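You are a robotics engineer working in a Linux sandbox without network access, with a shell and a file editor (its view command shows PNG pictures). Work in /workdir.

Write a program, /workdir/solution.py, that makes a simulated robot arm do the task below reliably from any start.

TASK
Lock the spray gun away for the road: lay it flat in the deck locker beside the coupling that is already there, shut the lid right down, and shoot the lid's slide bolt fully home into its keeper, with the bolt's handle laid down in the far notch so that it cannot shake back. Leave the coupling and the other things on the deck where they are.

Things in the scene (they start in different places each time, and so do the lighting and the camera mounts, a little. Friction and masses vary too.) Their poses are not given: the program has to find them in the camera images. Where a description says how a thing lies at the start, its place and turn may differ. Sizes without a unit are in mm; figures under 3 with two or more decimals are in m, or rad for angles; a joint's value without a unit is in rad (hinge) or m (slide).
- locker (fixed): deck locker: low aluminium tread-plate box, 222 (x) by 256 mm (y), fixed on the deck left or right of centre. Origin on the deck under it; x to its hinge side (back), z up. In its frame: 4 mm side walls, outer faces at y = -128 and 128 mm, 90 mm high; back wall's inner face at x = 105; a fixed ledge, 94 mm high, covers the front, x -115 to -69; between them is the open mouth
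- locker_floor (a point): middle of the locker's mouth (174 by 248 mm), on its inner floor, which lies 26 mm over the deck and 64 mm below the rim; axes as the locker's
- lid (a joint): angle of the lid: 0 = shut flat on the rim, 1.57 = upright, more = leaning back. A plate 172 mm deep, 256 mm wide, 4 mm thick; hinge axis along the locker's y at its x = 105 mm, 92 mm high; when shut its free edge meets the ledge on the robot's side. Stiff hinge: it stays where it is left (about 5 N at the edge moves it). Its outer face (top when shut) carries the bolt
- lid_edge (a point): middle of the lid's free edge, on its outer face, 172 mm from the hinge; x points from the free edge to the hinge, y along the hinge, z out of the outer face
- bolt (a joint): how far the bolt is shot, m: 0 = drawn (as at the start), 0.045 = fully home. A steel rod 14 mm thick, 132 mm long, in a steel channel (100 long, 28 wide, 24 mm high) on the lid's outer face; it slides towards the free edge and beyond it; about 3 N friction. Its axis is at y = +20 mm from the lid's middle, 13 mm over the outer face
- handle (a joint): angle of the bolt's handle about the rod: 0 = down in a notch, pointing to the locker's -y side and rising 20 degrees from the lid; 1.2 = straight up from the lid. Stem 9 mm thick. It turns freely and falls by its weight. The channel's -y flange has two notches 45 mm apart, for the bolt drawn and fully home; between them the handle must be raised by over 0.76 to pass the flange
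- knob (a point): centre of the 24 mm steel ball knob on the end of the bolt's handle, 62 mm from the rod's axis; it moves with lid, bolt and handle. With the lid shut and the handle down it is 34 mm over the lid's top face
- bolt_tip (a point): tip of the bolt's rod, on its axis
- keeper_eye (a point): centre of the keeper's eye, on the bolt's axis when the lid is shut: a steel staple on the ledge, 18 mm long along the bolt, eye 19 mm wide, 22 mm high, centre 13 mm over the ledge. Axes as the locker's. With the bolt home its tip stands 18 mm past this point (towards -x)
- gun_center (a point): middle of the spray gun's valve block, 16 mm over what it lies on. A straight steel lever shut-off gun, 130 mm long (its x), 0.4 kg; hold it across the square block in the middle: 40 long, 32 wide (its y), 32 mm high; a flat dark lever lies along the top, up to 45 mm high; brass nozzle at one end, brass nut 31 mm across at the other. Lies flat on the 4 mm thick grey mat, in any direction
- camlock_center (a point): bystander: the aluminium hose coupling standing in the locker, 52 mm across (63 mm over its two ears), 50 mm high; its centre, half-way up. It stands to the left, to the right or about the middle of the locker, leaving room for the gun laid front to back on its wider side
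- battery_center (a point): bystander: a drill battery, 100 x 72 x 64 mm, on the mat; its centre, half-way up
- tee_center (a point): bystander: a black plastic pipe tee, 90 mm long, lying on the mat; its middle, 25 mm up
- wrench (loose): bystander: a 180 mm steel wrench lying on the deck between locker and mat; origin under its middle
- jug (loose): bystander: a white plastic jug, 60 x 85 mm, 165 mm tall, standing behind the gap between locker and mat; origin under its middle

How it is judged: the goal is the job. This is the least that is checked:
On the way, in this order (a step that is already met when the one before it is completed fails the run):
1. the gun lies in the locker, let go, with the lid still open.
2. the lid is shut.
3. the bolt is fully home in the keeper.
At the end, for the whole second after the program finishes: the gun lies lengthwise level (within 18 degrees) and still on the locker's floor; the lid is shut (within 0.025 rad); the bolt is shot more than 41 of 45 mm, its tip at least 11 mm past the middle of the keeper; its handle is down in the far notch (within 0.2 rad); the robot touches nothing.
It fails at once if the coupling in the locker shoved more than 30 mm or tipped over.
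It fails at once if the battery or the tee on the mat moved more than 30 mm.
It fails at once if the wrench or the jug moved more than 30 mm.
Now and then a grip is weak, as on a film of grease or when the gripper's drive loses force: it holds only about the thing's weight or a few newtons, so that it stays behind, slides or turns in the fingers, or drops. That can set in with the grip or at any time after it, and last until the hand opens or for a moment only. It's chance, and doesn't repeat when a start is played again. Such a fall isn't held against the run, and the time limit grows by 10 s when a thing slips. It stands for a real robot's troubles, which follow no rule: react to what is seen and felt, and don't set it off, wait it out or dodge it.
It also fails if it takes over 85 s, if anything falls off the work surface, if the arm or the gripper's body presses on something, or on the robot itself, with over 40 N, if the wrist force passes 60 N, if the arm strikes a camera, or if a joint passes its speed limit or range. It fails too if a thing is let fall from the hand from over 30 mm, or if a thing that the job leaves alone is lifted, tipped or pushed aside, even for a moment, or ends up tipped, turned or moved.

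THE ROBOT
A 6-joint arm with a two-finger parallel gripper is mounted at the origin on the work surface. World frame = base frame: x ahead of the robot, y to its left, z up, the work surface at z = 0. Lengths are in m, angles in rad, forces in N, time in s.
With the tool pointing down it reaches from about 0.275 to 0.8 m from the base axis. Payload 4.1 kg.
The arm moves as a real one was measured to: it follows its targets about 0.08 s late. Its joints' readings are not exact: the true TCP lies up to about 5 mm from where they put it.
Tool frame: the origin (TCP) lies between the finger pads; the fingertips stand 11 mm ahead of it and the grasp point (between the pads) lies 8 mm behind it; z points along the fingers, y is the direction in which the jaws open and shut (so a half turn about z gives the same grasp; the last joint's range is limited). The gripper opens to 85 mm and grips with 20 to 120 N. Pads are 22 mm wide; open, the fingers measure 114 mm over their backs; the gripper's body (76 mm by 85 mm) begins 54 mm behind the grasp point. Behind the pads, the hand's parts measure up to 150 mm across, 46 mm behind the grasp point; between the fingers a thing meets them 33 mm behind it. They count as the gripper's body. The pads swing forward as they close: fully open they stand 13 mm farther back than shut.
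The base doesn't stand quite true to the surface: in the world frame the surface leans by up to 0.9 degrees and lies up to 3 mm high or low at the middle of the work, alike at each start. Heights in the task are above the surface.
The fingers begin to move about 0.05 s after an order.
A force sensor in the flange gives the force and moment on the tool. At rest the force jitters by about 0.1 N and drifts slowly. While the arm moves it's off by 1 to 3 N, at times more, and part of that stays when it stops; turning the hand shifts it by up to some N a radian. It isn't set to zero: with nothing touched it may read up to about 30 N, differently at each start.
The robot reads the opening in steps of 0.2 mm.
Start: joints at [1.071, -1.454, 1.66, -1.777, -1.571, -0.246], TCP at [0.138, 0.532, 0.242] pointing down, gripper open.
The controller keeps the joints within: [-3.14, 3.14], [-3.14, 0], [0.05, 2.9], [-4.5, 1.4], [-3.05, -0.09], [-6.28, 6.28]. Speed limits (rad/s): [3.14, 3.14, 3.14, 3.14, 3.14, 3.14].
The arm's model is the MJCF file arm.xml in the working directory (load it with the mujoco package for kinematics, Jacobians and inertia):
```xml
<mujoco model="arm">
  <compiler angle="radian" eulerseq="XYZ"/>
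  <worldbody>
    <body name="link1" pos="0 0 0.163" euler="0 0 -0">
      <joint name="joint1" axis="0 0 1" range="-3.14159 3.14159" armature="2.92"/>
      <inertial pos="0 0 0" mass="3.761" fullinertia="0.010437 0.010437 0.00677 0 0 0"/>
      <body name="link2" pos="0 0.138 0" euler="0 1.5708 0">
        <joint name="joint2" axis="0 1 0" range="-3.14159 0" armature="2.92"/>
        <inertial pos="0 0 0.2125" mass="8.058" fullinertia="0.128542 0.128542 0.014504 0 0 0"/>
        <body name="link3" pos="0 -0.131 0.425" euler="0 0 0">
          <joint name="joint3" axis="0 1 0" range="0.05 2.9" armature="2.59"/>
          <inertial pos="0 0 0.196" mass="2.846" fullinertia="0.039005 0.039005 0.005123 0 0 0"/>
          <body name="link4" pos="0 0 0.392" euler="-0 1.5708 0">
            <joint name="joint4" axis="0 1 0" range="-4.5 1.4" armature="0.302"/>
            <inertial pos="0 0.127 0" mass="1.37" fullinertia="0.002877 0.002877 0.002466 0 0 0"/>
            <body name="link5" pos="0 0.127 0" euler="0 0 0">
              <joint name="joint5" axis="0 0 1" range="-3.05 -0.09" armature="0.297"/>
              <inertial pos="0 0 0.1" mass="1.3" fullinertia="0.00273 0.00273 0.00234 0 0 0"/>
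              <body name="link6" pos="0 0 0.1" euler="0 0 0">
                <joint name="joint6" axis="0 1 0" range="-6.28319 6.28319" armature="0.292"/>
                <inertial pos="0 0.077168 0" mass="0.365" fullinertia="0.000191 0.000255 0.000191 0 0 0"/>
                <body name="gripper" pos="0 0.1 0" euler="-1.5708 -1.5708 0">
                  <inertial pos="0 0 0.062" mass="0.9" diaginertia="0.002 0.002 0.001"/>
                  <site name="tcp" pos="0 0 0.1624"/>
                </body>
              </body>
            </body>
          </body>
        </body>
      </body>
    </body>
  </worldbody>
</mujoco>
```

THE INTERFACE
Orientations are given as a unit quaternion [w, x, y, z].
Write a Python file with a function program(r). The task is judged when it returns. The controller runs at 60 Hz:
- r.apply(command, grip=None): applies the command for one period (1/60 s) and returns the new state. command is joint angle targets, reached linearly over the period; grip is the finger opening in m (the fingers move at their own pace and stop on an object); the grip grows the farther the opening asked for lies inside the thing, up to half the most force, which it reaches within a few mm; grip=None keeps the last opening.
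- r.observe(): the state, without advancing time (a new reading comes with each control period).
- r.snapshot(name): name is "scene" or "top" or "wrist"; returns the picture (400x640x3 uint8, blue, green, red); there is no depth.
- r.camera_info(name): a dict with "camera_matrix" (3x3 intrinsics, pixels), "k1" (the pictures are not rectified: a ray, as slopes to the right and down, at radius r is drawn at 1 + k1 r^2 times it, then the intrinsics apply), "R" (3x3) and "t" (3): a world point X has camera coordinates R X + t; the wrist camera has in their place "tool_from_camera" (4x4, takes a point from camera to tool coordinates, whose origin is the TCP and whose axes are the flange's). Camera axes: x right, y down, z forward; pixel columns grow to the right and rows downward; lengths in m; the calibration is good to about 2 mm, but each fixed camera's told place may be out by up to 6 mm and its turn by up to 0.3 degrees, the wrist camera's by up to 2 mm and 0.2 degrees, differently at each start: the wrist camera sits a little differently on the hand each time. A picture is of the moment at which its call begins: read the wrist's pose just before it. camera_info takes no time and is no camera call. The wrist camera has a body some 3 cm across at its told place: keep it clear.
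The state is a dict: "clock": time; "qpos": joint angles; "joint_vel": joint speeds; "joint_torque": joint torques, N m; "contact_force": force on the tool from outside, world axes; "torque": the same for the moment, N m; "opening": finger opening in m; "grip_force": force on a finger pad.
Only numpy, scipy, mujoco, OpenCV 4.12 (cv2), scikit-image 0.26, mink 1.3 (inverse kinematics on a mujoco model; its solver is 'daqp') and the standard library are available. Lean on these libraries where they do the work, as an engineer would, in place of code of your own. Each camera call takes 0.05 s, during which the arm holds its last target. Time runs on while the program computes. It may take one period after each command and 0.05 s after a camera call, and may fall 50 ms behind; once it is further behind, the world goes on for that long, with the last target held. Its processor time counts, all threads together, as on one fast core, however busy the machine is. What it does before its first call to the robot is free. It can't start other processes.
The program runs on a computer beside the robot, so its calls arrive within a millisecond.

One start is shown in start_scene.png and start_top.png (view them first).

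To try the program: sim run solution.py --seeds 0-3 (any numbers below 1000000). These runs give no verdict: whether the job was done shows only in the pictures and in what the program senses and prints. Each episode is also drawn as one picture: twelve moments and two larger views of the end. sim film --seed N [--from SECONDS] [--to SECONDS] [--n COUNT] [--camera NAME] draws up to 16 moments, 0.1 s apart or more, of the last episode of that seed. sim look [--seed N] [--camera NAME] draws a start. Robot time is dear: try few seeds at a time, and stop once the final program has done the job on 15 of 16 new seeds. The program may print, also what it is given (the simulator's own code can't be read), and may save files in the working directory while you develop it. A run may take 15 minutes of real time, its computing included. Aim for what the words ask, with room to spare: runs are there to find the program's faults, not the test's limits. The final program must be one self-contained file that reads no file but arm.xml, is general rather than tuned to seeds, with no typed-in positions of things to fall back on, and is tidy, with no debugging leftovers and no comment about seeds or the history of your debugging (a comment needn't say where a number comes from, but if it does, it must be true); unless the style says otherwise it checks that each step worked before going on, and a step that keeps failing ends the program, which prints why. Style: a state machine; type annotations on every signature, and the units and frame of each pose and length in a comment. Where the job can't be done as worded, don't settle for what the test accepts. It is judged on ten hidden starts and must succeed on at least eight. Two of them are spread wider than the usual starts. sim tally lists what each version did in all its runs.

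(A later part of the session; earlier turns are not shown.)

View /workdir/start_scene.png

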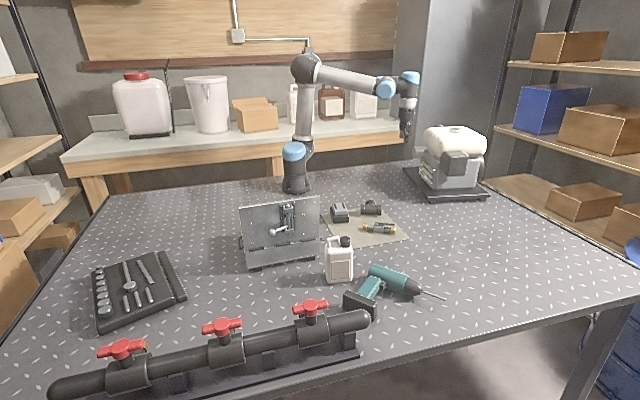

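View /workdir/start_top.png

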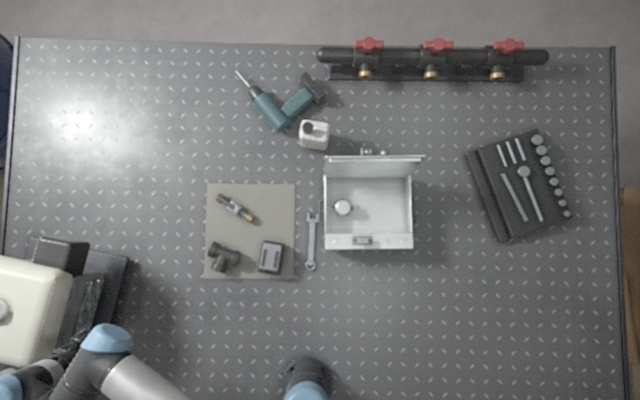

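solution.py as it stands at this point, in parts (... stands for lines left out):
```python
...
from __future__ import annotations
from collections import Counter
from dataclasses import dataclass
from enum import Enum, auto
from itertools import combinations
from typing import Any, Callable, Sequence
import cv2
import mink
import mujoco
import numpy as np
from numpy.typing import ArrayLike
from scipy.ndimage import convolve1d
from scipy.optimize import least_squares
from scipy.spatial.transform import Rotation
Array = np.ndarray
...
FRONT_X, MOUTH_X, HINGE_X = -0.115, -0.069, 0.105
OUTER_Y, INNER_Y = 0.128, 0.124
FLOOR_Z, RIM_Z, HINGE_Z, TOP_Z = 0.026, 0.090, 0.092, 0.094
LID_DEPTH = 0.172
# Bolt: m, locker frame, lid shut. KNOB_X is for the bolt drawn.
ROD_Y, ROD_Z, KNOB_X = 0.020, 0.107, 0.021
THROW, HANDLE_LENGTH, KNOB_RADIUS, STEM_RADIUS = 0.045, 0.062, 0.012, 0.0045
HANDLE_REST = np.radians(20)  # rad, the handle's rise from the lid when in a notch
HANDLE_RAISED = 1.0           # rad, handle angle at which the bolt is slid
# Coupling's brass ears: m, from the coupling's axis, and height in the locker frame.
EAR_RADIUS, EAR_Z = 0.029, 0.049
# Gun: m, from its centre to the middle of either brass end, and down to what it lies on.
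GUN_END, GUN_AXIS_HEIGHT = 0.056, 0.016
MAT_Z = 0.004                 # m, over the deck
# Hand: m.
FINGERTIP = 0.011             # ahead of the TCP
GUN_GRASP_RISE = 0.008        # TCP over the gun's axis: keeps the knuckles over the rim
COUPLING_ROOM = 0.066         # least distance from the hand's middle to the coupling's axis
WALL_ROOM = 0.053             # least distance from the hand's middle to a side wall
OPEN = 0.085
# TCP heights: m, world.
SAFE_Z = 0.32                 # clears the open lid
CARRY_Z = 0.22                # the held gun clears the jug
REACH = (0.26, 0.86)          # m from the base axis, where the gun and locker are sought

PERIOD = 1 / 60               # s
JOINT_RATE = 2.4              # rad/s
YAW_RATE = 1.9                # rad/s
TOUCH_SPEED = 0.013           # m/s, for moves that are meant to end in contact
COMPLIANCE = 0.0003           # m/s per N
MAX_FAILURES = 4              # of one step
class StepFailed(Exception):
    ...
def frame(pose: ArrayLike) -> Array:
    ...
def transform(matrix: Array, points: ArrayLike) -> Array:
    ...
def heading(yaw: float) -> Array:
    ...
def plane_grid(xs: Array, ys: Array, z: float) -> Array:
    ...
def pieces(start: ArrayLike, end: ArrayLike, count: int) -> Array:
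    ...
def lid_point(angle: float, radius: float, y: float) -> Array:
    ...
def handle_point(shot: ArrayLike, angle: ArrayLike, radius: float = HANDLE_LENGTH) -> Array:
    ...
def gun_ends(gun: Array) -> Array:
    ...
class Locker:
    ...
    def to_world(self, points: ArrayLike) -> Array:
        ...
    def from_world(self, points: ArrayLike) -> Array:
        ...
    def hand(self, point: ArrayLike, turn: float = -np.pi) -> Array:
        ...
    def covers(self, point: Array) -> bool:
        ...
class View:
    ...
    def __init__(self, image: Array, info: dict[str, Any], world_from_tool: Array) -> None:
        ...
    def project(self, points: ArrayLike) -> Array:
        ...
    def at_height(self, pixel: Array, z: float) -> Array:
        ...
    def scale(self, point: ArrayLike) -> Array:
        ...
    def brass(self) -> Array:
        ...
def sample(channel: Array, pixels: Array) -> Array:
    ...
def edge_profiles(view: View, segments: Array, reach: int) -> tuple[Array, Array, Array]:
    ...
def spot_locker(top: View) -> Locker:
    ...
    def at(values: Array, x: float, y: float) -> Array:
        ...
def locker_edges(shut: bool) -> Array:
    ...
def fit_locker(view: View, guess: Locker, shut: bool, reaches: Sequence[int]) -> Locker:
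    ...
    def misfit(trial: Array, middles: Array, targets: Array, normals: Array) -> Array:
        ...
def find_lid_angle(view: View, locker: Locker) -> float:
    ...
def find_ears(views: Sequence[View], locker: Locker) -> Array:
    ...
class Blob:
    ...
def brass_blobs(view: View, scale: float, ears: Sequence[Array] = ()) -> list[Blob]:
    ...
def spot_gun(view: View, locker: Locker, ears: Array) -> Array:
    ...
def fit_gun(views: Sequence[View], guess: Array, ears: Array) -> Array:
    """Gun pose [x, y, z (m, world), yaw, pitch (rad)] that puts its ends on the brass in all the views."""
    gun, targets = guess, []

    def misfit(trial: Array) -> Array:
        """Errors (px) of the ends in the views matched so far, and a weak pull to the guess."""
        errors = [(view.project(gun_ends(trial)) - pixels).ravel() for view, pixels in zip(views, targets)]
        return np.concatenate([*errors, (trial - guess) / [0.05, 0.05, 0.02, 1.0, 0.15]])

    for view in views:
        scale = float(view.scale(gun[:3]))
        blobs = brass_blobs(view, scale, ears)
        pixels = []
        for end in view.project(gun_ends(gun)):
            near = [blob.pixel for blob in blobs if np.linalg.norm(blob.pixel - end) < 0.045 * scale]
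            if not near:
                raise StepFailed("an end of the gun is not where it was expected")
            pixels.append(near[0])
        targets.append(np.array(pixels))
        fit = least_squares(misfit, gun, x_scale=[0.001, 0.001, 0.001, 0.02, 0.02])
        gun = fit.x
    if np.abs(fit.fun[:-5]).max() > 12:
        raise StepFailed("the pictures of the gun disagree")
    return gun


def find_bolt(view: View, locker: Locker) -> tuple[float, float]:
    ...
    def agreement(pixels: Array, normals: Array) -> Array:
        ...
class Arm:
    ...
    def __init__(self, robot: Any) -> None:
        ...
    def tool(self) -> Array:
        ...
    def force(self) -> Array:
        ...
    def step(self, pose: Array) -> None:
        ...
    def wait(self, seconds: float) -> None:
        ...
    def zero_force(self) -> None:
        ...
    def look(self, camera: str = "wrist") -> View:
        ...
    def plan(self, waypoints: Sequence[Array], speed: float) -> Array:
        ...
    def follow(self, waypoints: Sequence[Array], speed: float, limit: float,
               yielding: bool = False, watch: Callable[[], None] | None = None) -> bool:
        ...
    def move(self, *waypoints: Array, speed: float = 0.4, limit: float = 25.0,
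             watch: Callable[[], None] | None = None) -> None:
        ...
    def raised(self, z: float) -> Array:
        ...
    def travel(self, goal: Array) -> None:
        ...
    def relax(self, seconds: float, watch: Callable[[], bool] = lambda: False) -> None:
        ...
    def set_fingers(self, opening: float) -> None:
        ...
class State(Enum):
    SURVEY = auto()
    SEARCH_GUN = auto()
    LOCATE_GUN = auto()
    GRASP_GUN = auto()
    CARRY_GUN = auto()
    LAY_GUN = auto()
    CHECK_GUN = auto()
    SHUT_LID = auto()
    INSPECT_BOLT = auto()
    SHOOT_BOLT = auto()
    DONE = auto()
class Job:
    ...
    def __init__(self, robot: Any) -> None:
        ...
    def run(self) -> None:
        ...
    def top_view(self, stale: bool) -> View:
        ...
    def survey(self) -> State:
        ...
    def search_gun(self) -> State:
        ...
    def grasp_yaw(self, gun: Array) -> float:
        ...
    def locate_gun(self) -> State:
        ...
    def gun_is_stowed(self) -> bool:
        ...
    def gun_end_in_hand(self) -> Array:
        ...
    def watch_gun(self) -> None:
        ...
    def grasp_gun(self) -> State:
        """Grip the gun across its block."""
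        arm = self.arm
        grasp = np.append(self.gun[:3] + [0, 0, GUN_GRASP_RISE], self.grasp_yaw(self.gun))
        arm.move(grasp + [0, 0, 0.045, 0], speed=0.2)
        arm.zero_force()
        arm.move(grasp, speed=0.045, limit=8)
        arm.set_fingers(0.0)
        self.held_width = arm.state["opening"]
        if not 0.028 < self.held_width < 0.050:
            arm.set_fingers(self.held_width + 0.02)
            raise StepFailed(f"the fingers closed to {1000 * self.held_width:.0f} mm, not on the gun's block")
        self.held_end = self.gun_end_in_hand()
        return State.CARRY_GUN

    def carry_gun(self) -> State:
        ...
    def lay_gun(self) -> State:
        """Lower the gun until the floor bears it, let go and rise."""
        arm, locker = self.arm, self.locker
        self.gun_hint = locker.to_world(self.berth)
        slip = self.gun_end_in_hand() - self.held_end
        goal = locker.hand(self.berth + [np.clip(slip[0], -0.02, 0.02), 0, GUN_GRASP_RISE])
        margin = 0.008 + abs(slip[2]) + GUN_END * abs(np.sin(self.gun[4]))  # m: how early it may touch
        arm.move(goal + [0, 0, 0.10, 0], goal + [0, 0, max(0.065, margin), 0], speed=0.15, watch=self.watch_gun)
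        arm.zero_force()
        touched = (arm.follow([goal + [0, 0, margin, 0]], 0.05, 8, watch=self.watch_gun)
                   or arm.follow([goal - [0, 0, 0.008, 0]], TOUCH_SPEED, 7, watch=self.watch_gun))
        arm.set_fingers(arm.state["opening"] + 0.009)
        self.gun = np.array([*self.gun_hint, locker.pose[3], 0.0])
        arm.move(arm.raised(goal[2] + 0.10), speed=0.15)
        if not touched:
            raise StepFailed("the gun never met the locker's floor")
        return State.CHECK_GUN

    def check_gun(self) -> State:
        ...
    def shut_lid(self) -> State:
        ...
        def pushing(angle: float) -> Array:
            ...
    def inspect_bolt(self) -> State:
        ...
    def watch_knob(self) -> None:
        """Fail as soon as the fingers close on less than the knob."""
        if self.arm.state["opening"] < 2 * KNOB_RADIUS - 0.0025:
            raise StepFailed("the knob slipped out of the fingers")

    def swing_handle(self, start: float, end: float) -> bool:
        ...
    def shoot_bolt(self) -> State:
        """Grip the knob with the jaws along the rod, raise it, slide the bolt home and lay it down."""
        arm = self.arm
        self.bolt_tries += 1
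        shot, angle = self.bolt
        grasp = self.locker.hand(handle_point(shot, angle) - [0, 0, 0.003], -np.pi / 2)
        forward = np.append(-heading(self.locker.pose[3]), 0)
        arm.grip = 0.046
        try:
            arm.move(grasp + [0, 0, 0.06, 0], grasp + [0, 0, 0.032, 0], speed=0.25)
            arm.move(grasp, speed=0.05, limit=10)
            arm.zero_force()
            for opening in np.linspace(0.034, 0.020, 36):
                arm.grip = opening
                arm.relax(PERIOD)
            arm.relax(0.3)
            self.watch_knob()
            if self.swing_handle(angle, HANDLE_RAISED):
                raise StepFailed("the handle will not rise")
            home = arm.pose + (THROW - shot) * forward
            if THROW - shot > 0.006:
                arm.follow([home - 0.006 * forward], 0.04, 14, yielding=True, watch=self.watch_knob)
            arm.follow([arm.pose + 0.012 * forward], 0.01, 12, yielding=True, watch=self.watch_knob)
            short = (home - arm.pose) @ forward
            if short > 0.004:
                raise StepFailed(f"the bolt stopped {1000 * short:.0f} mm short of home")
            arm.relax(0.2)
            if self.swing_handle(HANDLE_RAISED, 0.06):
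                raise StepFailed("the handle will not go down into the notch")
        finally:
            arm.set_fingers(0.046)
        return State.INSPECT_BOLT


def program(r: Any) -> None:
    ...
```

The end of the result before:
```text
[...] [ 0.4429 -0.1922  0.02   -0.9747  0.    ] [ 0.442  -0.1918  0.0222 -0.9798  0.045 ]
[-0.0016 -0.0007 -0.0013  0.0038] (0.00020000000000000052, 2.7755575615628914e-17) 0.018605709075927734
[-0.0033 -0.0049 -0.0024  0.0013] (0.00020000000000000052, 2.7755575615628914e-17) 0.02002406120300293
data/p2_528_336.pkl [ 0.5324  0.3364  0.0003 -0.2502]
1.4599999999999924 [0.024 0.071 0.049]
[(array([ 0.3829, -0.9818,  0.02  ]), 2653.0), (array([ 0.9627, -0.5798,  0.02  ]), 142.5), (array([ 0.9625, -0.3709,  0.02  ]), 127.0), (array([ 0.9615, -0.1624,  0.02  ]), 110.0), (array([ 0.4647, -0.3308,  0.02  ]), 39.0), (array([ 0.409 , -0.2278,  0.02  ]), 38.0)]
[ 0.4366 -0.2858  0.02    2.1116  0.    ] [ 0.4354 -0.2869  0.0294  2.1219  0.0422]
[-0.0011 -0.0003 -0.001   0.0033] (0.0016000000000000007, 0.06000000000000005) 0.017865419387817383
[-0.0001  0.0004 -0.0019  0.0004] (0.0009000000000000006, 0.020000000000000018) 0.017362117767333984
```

```bash
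cd /workdir; cat > mkdbg.sh <<'E'
cat solution.py dbg_tail.py > dbg.py
E
cat > dbg_tail.py <<'E'

import pickle, time as _t
_prog=program
def program(r):
    np.set_printoptions(precision=4,suppress=True,linewidth=170)
    log=[];pics=[];marks=[]
    class P:
        def apply(s,q,g=None):
            st=r.apply(q,g);log.append(np.r_[st['clock'],st['qpos'],st['contact_force'],st['opening'],st['grip_force'],g,st['torque'],q]);return st
        def observe(s):return r.observe()
        def camera_info(s,n):return r.camera_info(n)
        def snapshot(s,n):
            st=r.observe();im=r.snapshot(n);pics.append((st['clock'],n,im,r.camera_info(n),st['qpos']));return im
    job=Job(P())
    def wrap(name,show):
        f=getattr(job,name)
        def g(*a):
            marks.append((job.arm.state['clock'],name))
            o=f(*a);print('%.1f'%job.arm.state['clock'],name,show(o));return o
        setattr(job,name,g)
    wrap('survey',lambda o:(job.locker.pose,round(job.lid_angle,2),job.locker.from_world(job.ears).mean(0)[:2],job.berth[:2]))
    wrap('locate_gun',lambda o:job.gun)
    wrap('grasp_gun',lambda o:(job.held_width,round(job.arm.state['grip_force']),job.held_end))
    wrap('gun_end_in_hand',lambda o:o)
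    wrap('carry_gun',lambda o:'');wrap('lay_gun',lambda o:'')
    wrap('check_gun',lambda o:(job.locker.from_world(job.gun[:3]),job.gun[3:]-[job.locker.pose[3],0]))
    wrap('shut_lid',lambda o:job.lid_angle)
    wrap('inspect_bolt',lambda o:np.array(job.bolt));wrap('shoot_bolt',lambda o:'')
    try: job.run()
    finally:
        nm='data/r_%d_%d.pkl'%tuple(job.locker.pose[:2]*1000) if hasattr(job,'locker') else 'data/r_none.pkl'
        print(nm);pickle.dump(dict(log=np.array(log),pics=pics,marks=marks,locker=getattr(getattr(job,'locker',None),'pose',None),ears=getattr(job,'ears',None)),open(nm,'wb'))
E
sh mkdbg.sh; sim run dbg.py --seeds 14,15
```

```text
seed 14: ran (48.53 s, 0.15 s of it while the program computed)
  peaks (forces smoothed over 0.04 s; joint_speed as a share of its limit): {'wrist_N': 18.47, 'joint_speed': 0.62}
  printed:
    4.5 survey (array([ 0.4711, -0.316 ,  0.0067,  0.2067]), 1.71, array([ 0.029, -0.012]), array([0.012 , 0.0625]))
    9.1 locate_gun [ 0.6742  0.1462  0.0205  2.1762 -0.0307]
    11.8 gun_end_in_hand [0.0566 0.001  0.0074]
    11.8 grasp_gun (0.030590000000000003, 63, array([0.0566, 0.001 , 0.0074]))
    15.2 carry_gun 
    15.4 gun_end_in_hand [0.0564 0.0013 0.0091]
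    20.2 lay_gun 
    22.0 check_gun (array([0.0114, 0.0633, 0.0428]), array([-0.0016, -0.0167]))
    28.3 shut_lid 0.0
    30.7 inspect_bolt [-0.0005  0.04  ]
    33.8 s: SHOOT_BOLT failed: the knob slipped out of the fingers
    35.2 inspect_bolt [0.0002 0.02  ]
    38.3 s: SHOOT_BOLT failed: the knob slipped out of the fingers
    39.7 inspect_bolt [0.0009 0.02  ]
    42.8 s: SHOOT_BOLT failed: the knob slipped out of the fingers
    44.2 inspect_bolt [0.0016 0.04  ]
    47.2 s: SHOOT_BOLT failed: the knob slipped out of the fingers
    Giving up: SHOOT_BOLT failed 4 times.
    data/r_468_-316.pkl
seed 15: ran (49.44 s, 0.14 s of it while the program computed)
  peaks (forces smoothed over 0.04 s; joint_speed as a share of its limit): {'wrist_N': 16.17, 'joint_speed': 0.76}
  printed:
    4.8 survey (array([ 0.5323,  0.3367,  0.0003, -0.2502]), 1.46, array([0.025, 0.071]), array([ 0.012, -0.033]))
    10.4 locate_gun [ 0.4372 -0.2843  0.0313  2.1067 -0.0285]
    13.1 gun_end_in_hand [ 0.0531 -0.001   0.0221]
    13.1 grasp_gun (0.030268000000000003, 61, array([ 0.0531, -0.001 ,  0.0221]))
    17.1 carry_gun 
    17.3 gun_end_in_hand [ 0.0522 -0.0013  0.0263]
    21.6 lay_gun 
    23.5 check_gun (array([ 0.0133, -0.0339,  0.0395]), array([0.0165, 0.0312]))
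    29.2 shut_lid 0.0
    31.6 inspect_bolt [0.0002 0.02  ]
    34.7 s: SHOOT_BOLT failed: the knob slipped out of the fingers
    36.1 inspect_bolt [0.0002 0.    ]
    39.2 s: SHOOT_BOLT failed: the knob slipped out of the fingers
    40.6 inspect_bolt [-0.0005  0.02  ]
    43.7 s: SHOOT_BOLT failed: the knob slipped out of the fingers
    45.1 inspect_bolt [0.0002 0.    ]
    48.1 s: SHOOT_BOLT failed: the knob slipped out of the fingers
    Giving up: SHOOT_BOLT failed 4 times.
    data/r_532_337.pkl
seed 14 drawn, picture: /workdir/pics/film_8_14.png
seed 15 drawn, picture: /workdir/pics/film_8_15.png
2 run
```

```bash
cd /workdir; cat > show.py <<'E'
import sys,pickle,numpy as np,cv2
from solution import *
np.set_printoptions(precision=4,suppress=True,linewidth=190)
m=mujoco.MjModel.from_xml_path('arm.xml');c=mink.Configuration(m)
def fk(q):c.update(q);return c.get_transform_frame_to_world('tcp','site').as_matrix()
def load(f):return pickle.load(open(f,'rb'))
def pics(d,out='m.png',sel=None):
    ims=[]
    for t,n,im,_,_ in d['pics']:
        if sel and not sel[0]<=t<=sel[1]:continue
        im=im.copy();cv2.putText(im,'%.1f'%t,(5,20),0,.7,(0,255,0),2);ims.append(im)
    while len(ims)%3:ims.append(ims[0]*0)
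    cv2.imwrite(out,np.vstack([np.hstack(ims[i:i+3]) for i in range(0,len(ims),3)]))
def trace(d,a,b,k):
    l=d['log'];l=l[(l[:,0]>=a)&(l[:,0]<=b)];L=Locker(d['locker']);R=frame(L.pose)[:3,:3]
    for x in l[::k]:print('%.2f'%x[0],np.round(1000*L.from_world(fk(x[1:7])[:3,3]),1),np.round((x[7:10]-l[0,7:10])@R,1),'op %.1f gf %.1f cmd %.1f'%(x[10]*1e3,x[11],x[12]*1e3))
if __name__=='__main__':
    d=load(sys.argv[1])
    if sys.argv[2]=='p':pics(d,sel=[float(x) for x in sys.argv[3:5]])
    else:trace(d,float(sys.argv[2]),float(sys.argv[3]),int(sys.argv[4]))
E
python show.py data/r_468_-316.pkl 31.9 33.9 5; python show.py data/r_532_337.pkl 17.5 21 8; python show.py data/r_532_337.pkl p 0 33
```

View /workdir/m.png

```text
31.90 [ 21.4 -37.5 147.9] [0. 0. 0.] op 46.0 gf 0.0 cmd 46.0
31.98 [ 21.4 -37.5 143.7] [ 0.1  0.2 -0.7] op 46.0 gf 0.0 cmd 46.0
32.07 [ 21.4 -37.5 139.5] [-0.4 -0.6 -0.4] op 46.0 gf 0.0 cmd 46.0
32.15 [ 21.4 -37.5 135.4] [ 0.2 -0.4  0.1] op 46.0 gf 0.0 cmd 46.0
32.23 [ 21.3 -37.5 131.3] [ 0.5 -0.4 -0.2] op 46.0 gf 0.0 cmd 46.0
32.32 [ 21.3 -37.5 128.3] [ 0.1 -0.2 -0.7] op 46.0 gf 0.0 cmd 46.0
32.40 [ 21.3 -37.5 127.4] [-0.2  0.1  0. ] op 46.0 gf 0.0 cmd 46.0
32.48 [ 21.4 -37.5 127.4] [-0.2 -0.  -0.1] op 46.0 gf 0.0 cmd 46.0
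32.57 [ 21.4 -37.6 127.4] [-0.  -0.3 -0.1] op 46.0 gf 0.0 cmd 46.0
32.65 [ 21.4 -37.5 127.4] [-0.3 -0.1 -0.3] op 42.5 gf 0.0 cmd 32.4
32.73 [ 21.3 -37.5 127.4] [-0.2  0.1 -0.2] op 32.0 gf 0.0 cmd 30.4
32.82 [ 21.4 -37.5 127.4] [-0.2 -0.1 -0.3] op 29.8 gf 0.0 cmd 28.4
32.90 [ 21.4 -37.6 127.4] [-0.4 -0.1 -0.2] op 27.9 gf 0.0 cmd 26.4
32.98 [ 21.4 -37.6 127.5] [ 2.7 -0.5 -0.1] op 25.8 gf 1.3 cmd 24.4
33.07 [ 21.6 -37.5 127.5] [ 2.4 -0.5  0.3] op 23.8 gf 1.2 cmd 22.4
33.15 [ 21.7 -37.6 127.6] [ 2.1 -0.1  1.5] op 22.2 gf 26.9 cmd 20.4
33.23 [ 21.7 -37.6 127.7] [1.6 0.5 2.2] op 21.3 gf 56.3 cmd 20.0
33.32 [ 21.7 -37.6 127.7] [1.6 0.2 1.7] op 21.3 gf 56.6 cmd 20.0
33.40 [ 21.7 -37.6 127.7] [1.5 0.1 1.7] op 21.3 gf 56.5 cmd 20.0
33.48 [ 21.7 -37.6 127.7] [1.5 0.3 1.7] op 21.3 gf 56.5 cmd 46.0
33.57 [ 21.6 -37.5 127.6] [-0.5 -0.3 -0.4] op 27.0 gf 0.0 cmd 46.0
33.65 [ 21.5 -37.6 127.5] [ 0.  -0.3 -0.3] op 39.4 gf 0.0 cmd 46.0
33.73 [ 21.5 -37.6 127.5] [-0.1 -0.4 -0.4] op 45.9 gf 0.0 cmd 46.0
33.82 [ 21.5 -37.6 127.5] [-0.2 -0.2 -0.4] op 46.0 gf 0.0 cmd 46.0
33.90 [ 21.5 -37.5 127.5] [-0.3 -0.4 -0.5] op 46.0 gf 0.0 cmd 46.0
17.51 [-28.2 -33.4 170.4] [0. 0. 0.] op 30.3 gf 60.3 cmd 0.0
17.64 [-16.5 -33.3 164.8] [-0.3  1.3  0.8] op 30.3 gf 60.3 cmd 0.0
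17.77 [  0.5 -33.5 155.7] [1.7 0.9 0.3] op 30.3 gf 60.3 cmd 0.0
17.91 [ 10.1 -33.5 141.6] [2.1 0.4 1.1] op 30.3 gf 60.3 cmd 0.0
18.04 [ 11.  -33.6 123.9] [0.2 0.7 0.3] op 30.3 gf 60.3 cmd 0.0
18.18 [ 10.9 -33.7 116.4] [ 1.2  0.3 -0.4] op 30.3 gf 60.3 cmd 0.0
18.31 [ 11.  -33.5 116.1] [1.4 0.6 0.4] op 30.3 gf 60.3 cmd 0.0
18.44 [ 11.  -33.5 116.2] [1.2 0.4 0.5] op 30.3 gf 60.3 cmd 0.0
18.57 [ 11.1 -33.5 115.2] [1.1 0.5 1.1] op 30.3 gf 60.3 cmd 0.0
18.71 [ 11.1 -33.5 109.7] [1.7 0.8 0.5] op 30.3 gf 60.3 cmd 0.0
18.84 [ 11.  -33.5 103. ] [0.9 1.3 0.9] op 30.3 gf 60.3 cmd 0.0
18.98 [ 11.  -33.5  96.3] [ 0.8 -0.7  0.4] op 30.3 gf 60.3 cmd 0.0
19.11 [ 11.  -33.5  89.6] [ 0.8  1.  -0.3] op 30.3 gf 60.3 cmd 0.0
19.24 [ 11.  -33.5  83. ] [1.  0.1 0.2] op 30.3 gf 60.3 cmd 0.0
19.38 [ 11.  -33.5  76.3] [1.4 1.  0.4] op 30.3 gf 60.3 cmd 0.0
19.51 [ 11.  -33.6  69.7] [2.1 0.8 0.3] op 30.3 gf 60.3 cmd 0.0
19.64 [ 10.9 -33.6  65.3] [ 1.2  0.6 -0.1] op 30.3 gf 60.3 cmd 0.0
19.77 [ 11.  -33.6  64.9] [0.9 0.9 0.9] op 30.3 gf 60.3 cmd 0.0
19.91 [ 11.  -33.5  63.5] [1.  0.8 0.5] op 30.3 gf 60.3 cmd 0.0
20.04 [ 11.  -33.5  61.8] [1.4 0.3 0.2] op 30.3 gf 60.3 cmd 0.0
20.18 [ 11.  -33.5  60.1] [1.2 0.6 0.6] op 30.3 gf 60.3 cmd 0.0
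20.31 [ 11.  -33.6  58.3] [1.4 1.1 0.2] op 30.3 gf 60.3 cmd 0.0
20.44 [ 11.3 -33.4  57.2] [-0.   0.5 11. ] op 30.3 gf 61.6 cmd 39.3
20.57 [ 11.1 -33.5  57.2] [1.5 0.6 4.2] op 39.1 gf 0.0 cmd 39.3
20.71 [ 11.1 -33.5  57.3] [1.4 0.3 4.2] op 39.3 gf 0.0 cmd 39.3
20.84 [ 11.  -33.5  58.5] [1.3 0.8 3.2] op 39.3 gf 0.0 cmd 39.3
20.98 [ 11.  -33.6  69.7] [1.4 1.1 2.6] op 39.3 gf 0.0 cmd 39.3
```

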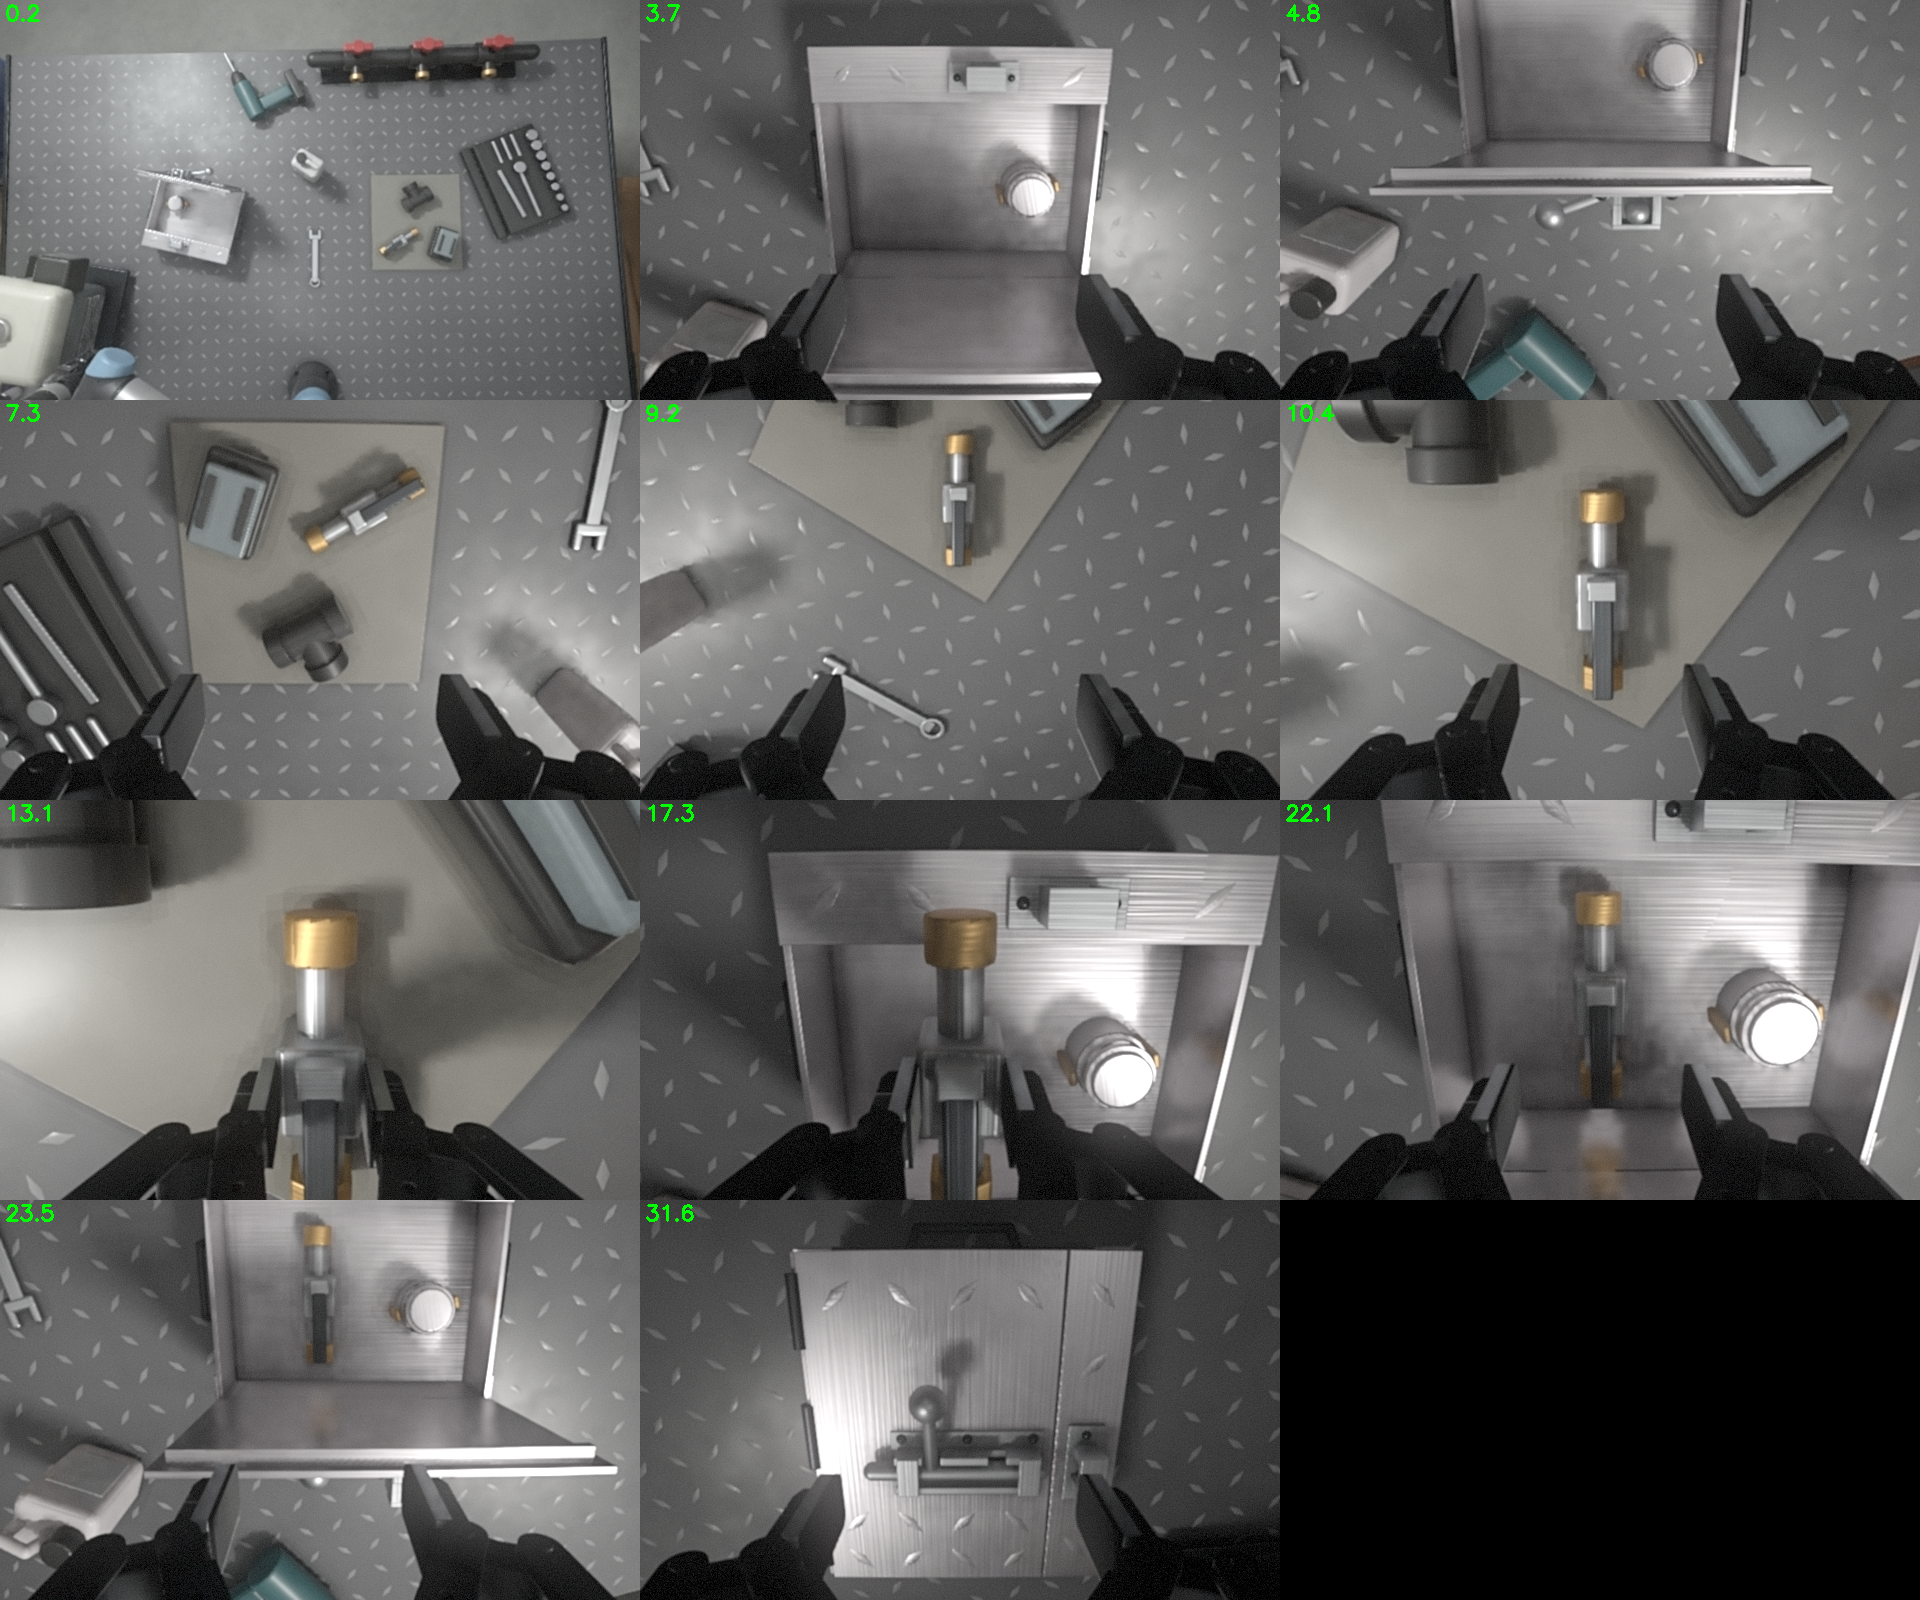

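```bash
cd /workdir; cat > t5.py <<'E'
from show import *
import glob
for f in sorted(glob.glob('data/r_*')):
    d=load(f);L=Locker(d['locker']);V=[View(p[2],p[3],fk(p[4])) for p in d['pics']]
    g=spot_gun(V[3],L,d['ears']);g=fit_gun([V[4]],g,d['ears'])
    print(f,g,fit_gun([V[5]],g,d['ears']),fit_gun(V[4:6],g,d['ears']))
    for v in V[4:7]:
        print([(v.at_height(b.pixel,.022)[:2],b.width/v.scale(g[:3])) for b in brass_blobs(v,v.scale(g[:3]))])
    l=d['log'];t=[m[0] for m in d['marks'] if m[1]=='lay_gun'][0];l=l[(l[:,0]>t)&(l[:,0]<t+5)]
    print(min(L.from_world(fk(x[1:7])[:3,3])[2] for x in l))
E
python t5.py
```

```text
data/r_468_-316.pkl [ 0.6744  0.1462  0.026   2.1738 -0.0128] [0.6737 0.1465 0.0229 2.1772 0.0015] [ 0.6742  0.1462  0.0205  2.1762 -0.0307]
[(array([0.6425, 0.1925]), np.float64(0.030586350231756987)), (array([0.7068, 0.0992]), np.float64(0.02548862519313082)), (array([ 0.5047, -0.3219]), np.float64(0.023449535177680357))]
[(array([0.6419, 0.1925]), np.float64(0.030553739173444082)), (array([0.7059, 0.1002]), np.float64(0.023694736501854594))]
[(array([0.6429, 0.1934]), np.float64(0.030773175481908006)), (array([0.7028, 0.1067]), np.float64(0.02214167504186064))]
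0.05280662455613233
data/r_532_337.pkl [ 0.4378 -0.2843  0.0312  2.1034  0.0217] [ 0.4366 -0.2839  0.0279  2.1079  0.0065] [ 0.4372 -0.2843  0.0313  2.1067 -0.0285]
[(array([ 0.4663, -0.3328]), np.float64(0.028201268360461728)), (array([ 0.408 , -0.2338]), np.float64(0.028201268360461728))]
[(array([ 0.4649, -0.3315]), np.float64(0.029306342616097616)), (array([ 0.4061, -0.2327]), np.float64(0.02618864659310851))]
[(array([ 0.4659, -0.3303]), np.float64(0.028732913718764772)), (array([ 0.4093, -0.2356]), np.float64(0.02368523968708988))]
0.05719803591392165
```

```bash
cd /workdir; python - <<'E'
s=open('solution.py').read()
def rep(a,b):
    global s
    assert s.count(a)==1,a
    s=s.replace(a,b)
rep("""# Gun: m, from its centre to the middle of either brass end, and down to what it lies on.
GUN_END, GUN_AXIS_HEIGHT = 0.056, 0.016""","""# Gun: m, from its centre to the middle of either brass end as seen from above, and to what it lies on.
GUN_END, GUN_AXIS_HEIGHT = 0.0573, 0.016""")
rep("""        errors = [(view.project(gun_ends(trial)) - pixels).ravel() for view, pixels in zip(views, targets)]
        return np.concatenate([*errors, (trial - guess) / [0.05, 0.05, 0.02, 1.0, 0.15]])
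""","""        errors = np.array([view.project(gun_ends(trial)) - pixels for view, pixels in zip(views, targets)])
        # An error in the camera's pose shifts both ends alike, so a common shift counts for little.
        errors -= 0.85 * errors.mean(1, keepdims=True)
        return np.append(errors, (trial - guess) / [0.1, 0.1, 0.03, 1.0, 0.15])
""")
rep("""            near = [blob.pixel for blob in blobs if np.linalg.norm(blob.pixel - end) < 0.045 * scale]
            if not near:
                raise StepFailed("an end of the gun is not where it was expected")
            pixels.append(near[0])
""","""            gaps = [np.linalg.norm(blob.pixel - end) for blob in blobs]
            if min(gaps, default=np.inf) > 0.045 * scale:
                raise StepFailed("an end of the gun is not where it was expected")
            pixels.append(blobs[np.argmin(gaps)].pixel)
""")
rep(".max() > 12:",".max() > 8:")
rep("< 2 * KNOB_RADIUS - 0.0025:","< KNOB_GRIP + 0.001:")
rep("np.linspace(0.034, 0.020, 36)","np.linspace(0.032, KNOB_GRIP, 36)")
rep("OPEN = 0.085\n","OPEN, KNOB_GRIP = 0.085, 0.018  # openings ordered\n")
rep("""        arm.set_fingers(arm.state["opening"] + 0.009)
""","""        width = arm.state["opening"]
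        if arm.pose[2] > goal[2] + 0.010:
            # The gun hangs askew or low: in a loosened grip it settles as the hand goes on down.
            arm.set_fingers(width + 0.001)
            arm.follow([goal], 0.02, 15)
        arm.set_fingers(width + 0.009)
""")
open('solution.py','w').write(s)
E
python t5.py | grep data; rm data/r_*; sh mkdbg.sh; sim run dbg.py --seeds 0-3
```

```text
data/r_468_-316.pkl [0.675  0.1454 0.0173 2.1739 0.0031] [0.6749 0.145  0.0173 2.1772 0.0031] [0.6748 0.1451 0.0174 2.1763 0.0052]
data/r_532_337.pkl [ 0.4373 -0.2834  0.0229  2.1034  0.0031] [ 0.4356 -0.2823  0.0226  2.1079  0.0024] [ 0.4363 -0.2827  0.0244  2.1067 -0.0198]
seed 0: ran (43.14 s, 0.19 s of it while the program computed)
  peaks (forces smoothed over 0.04 s; joint_speed as a share of its limit): {'wrist_N': 22.22, 'joint_speed': 0.58}
  printed:
    4.8 survey (array([ 0.4464,  0.2855,  0.002 , -0.2639]), 1.73, array([0.034, 0.022]), array([ 0.012 , -0.0575]))
    10.0 locate_gun [ 0.6273 -0.225   0.0198 -1.6199  0.0333]
    12.7 gun_end_in_hand [0.0545 0.0018 0.0142]
    12.7 grasp_gun (0.030751, 63, array([0.0545, 0.0018, 0.0142]))
    16.2 carry_gun 
    16.4 gun_end_in_hand [0.0547 0.0018 0.0143]
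    21.1 lay_gun 
    23.0 check_gun (array([ 0.0131, -0.0565,  0.0366]), array([ 0.0067, -0.0045]))
    29.2 shut_lid 0.0
    31.6 inspect_bolt [0.0009 0.02  ]
    40.4 shoot_bolt 
    41.8 inspect_bolt [0.045 0.   ]
    41.8 s: the gun is stowed, the lid shut and the bolt home.
    data/r_442_285.pkl
seed 1: ran (41.27 s, 0.22 s of it while the program computed)
  peaks (forces smoothed over 0.04 s; joint_speed as a share of its limit): {'wrist_N': 18.01, 'joint_speed': 0.64}
  printed:
    4.5 survey (array([ 0.5315, -0.1585,  0.004 ,  0.2583]), 1.6, array([0.025, 0.073]), array([ 0.012, -0.032]))
    8.7 locate_gun [ 0.4311  0.2168  0.0174  2.7633 -0.011 ]
    11.4 gun_end_in_hand [ 0.0582 -0.0008  0.0044]
    11.4 grasp_gun (0.030751, 60, array([ 0.0582, -0.0008,  0.0044]))
    14.4 carry_gun 
    14.6 gun_end_in_hand [ 0.0582 -0.0007  0.0044]
    19.4 lay_gun 
    21.3 check_gun (array([ 0.011 , -0.0333,  0.041 ]), array([-0.0054, -0.04  ]))
    27.4 shut_lid 0.0
    29.9 inspect_bolt [0.0002 0.04  ]
    38.5 shoot_bolt 
    39.9 inspect_bolt [0.045 0.04 ]
    39.9 s: the gun is stowed, the lid shut and the bolt home.
    data/r_529_-157.pkl
seed 2: ran (41.09 s, 0.16 s of it while the program computed)
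  peaks (forces smoothed over 0.04 s; joint_speed as a share of its limit): {'wrist_N': 16.21, 'joint_speed': 0.57}
  printed:
    4.8 survey (array([ 0.5642,  0.1122,  0.0009, -0.2251]), 1.71, array([0.045, 0.041]), array([ 0.012, -0.048]))
    8.9 locate_gun [ 0.5355 -0.179   0.0201  2.5015  0.0074]
    11.6 gun_end_in_hand [ 0.059   0.0005 -0.0003]
    11.6 grasp_gun (0.030751, 60, array([ 0.059 ,  0.0005, -0.0003]))
    14.2 carry_gun 
    14.4 gun_end_in_hand [0.0586 0.001  0.0028]
    19.3 lay_gun 
    21.2 check_gun (array([ 0.0117, -0.0471,  0.0377]), array([ 0.003 , -0.0017]))
    27.3 shut_lid 0.0
    29.7 inspect_bolt [0.0002 0.04  ]
    38.3 shoot_bolt 
    39.7 inspect_bolt [0.045 0.04 ]
    39.7 s: the gun is stowed, the lid shut and the bolt home.
    data/r_560_111.pkl
seed 3: ran (41.86 s, 0.07 s of it while the program computed)
  peaks (forces smoothed over 0.04 s; joint_speed as a share of its limit): {'wrist_N': 19.64, 'joint_speed': 0.63}
  printed:
    4.6 survey (array([ 0.4192, -0.2919,  0.0071,  0.0509]), 1.67, array([ 0.016, -0.029]), array([0.024, 0.054]))
    8.9 locate_gun [0.4566 0.1626 0.0181 2.6734 0.0033]
    11.6 gun_end_in_hand [ 0.0589  0.0002 -0.0003]
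    11.6 grasp_gun (0.030751, 60, array([ 0.0589,  0.0002, -0.0003]))
    14.6 carry_gun 
    14.8 gun_end_in_hand [0.0584 0.0009 0.0028]
    20.0 lay_gun 
    21.8 check_gun (array([0.0227, 0.0545, 0.0406]), array([-0.0014, -0.0507]))
    28.0 shut_lid 0.0
    30.5 inspect_bolt [0.0002 0.02  ]
    39.1 shoot_bolt 
    40.5 inspect_bolt [0.0443 0.04  ]
    40.5 s: the gun is stowed, the lid shut and the bolt home.
    data/r_417_-292.pkl
seed 0 drawn, picture: /workdir/pics/film_12_0.png
seed 1 drawn, picture: /workdir/pics/film_12_1.png
seed 2 drawn, picture: /workdir/pics/film_12_2.png
seed 3 drawn, picture: /workdir/pics/film_12_3.png
4 run
```

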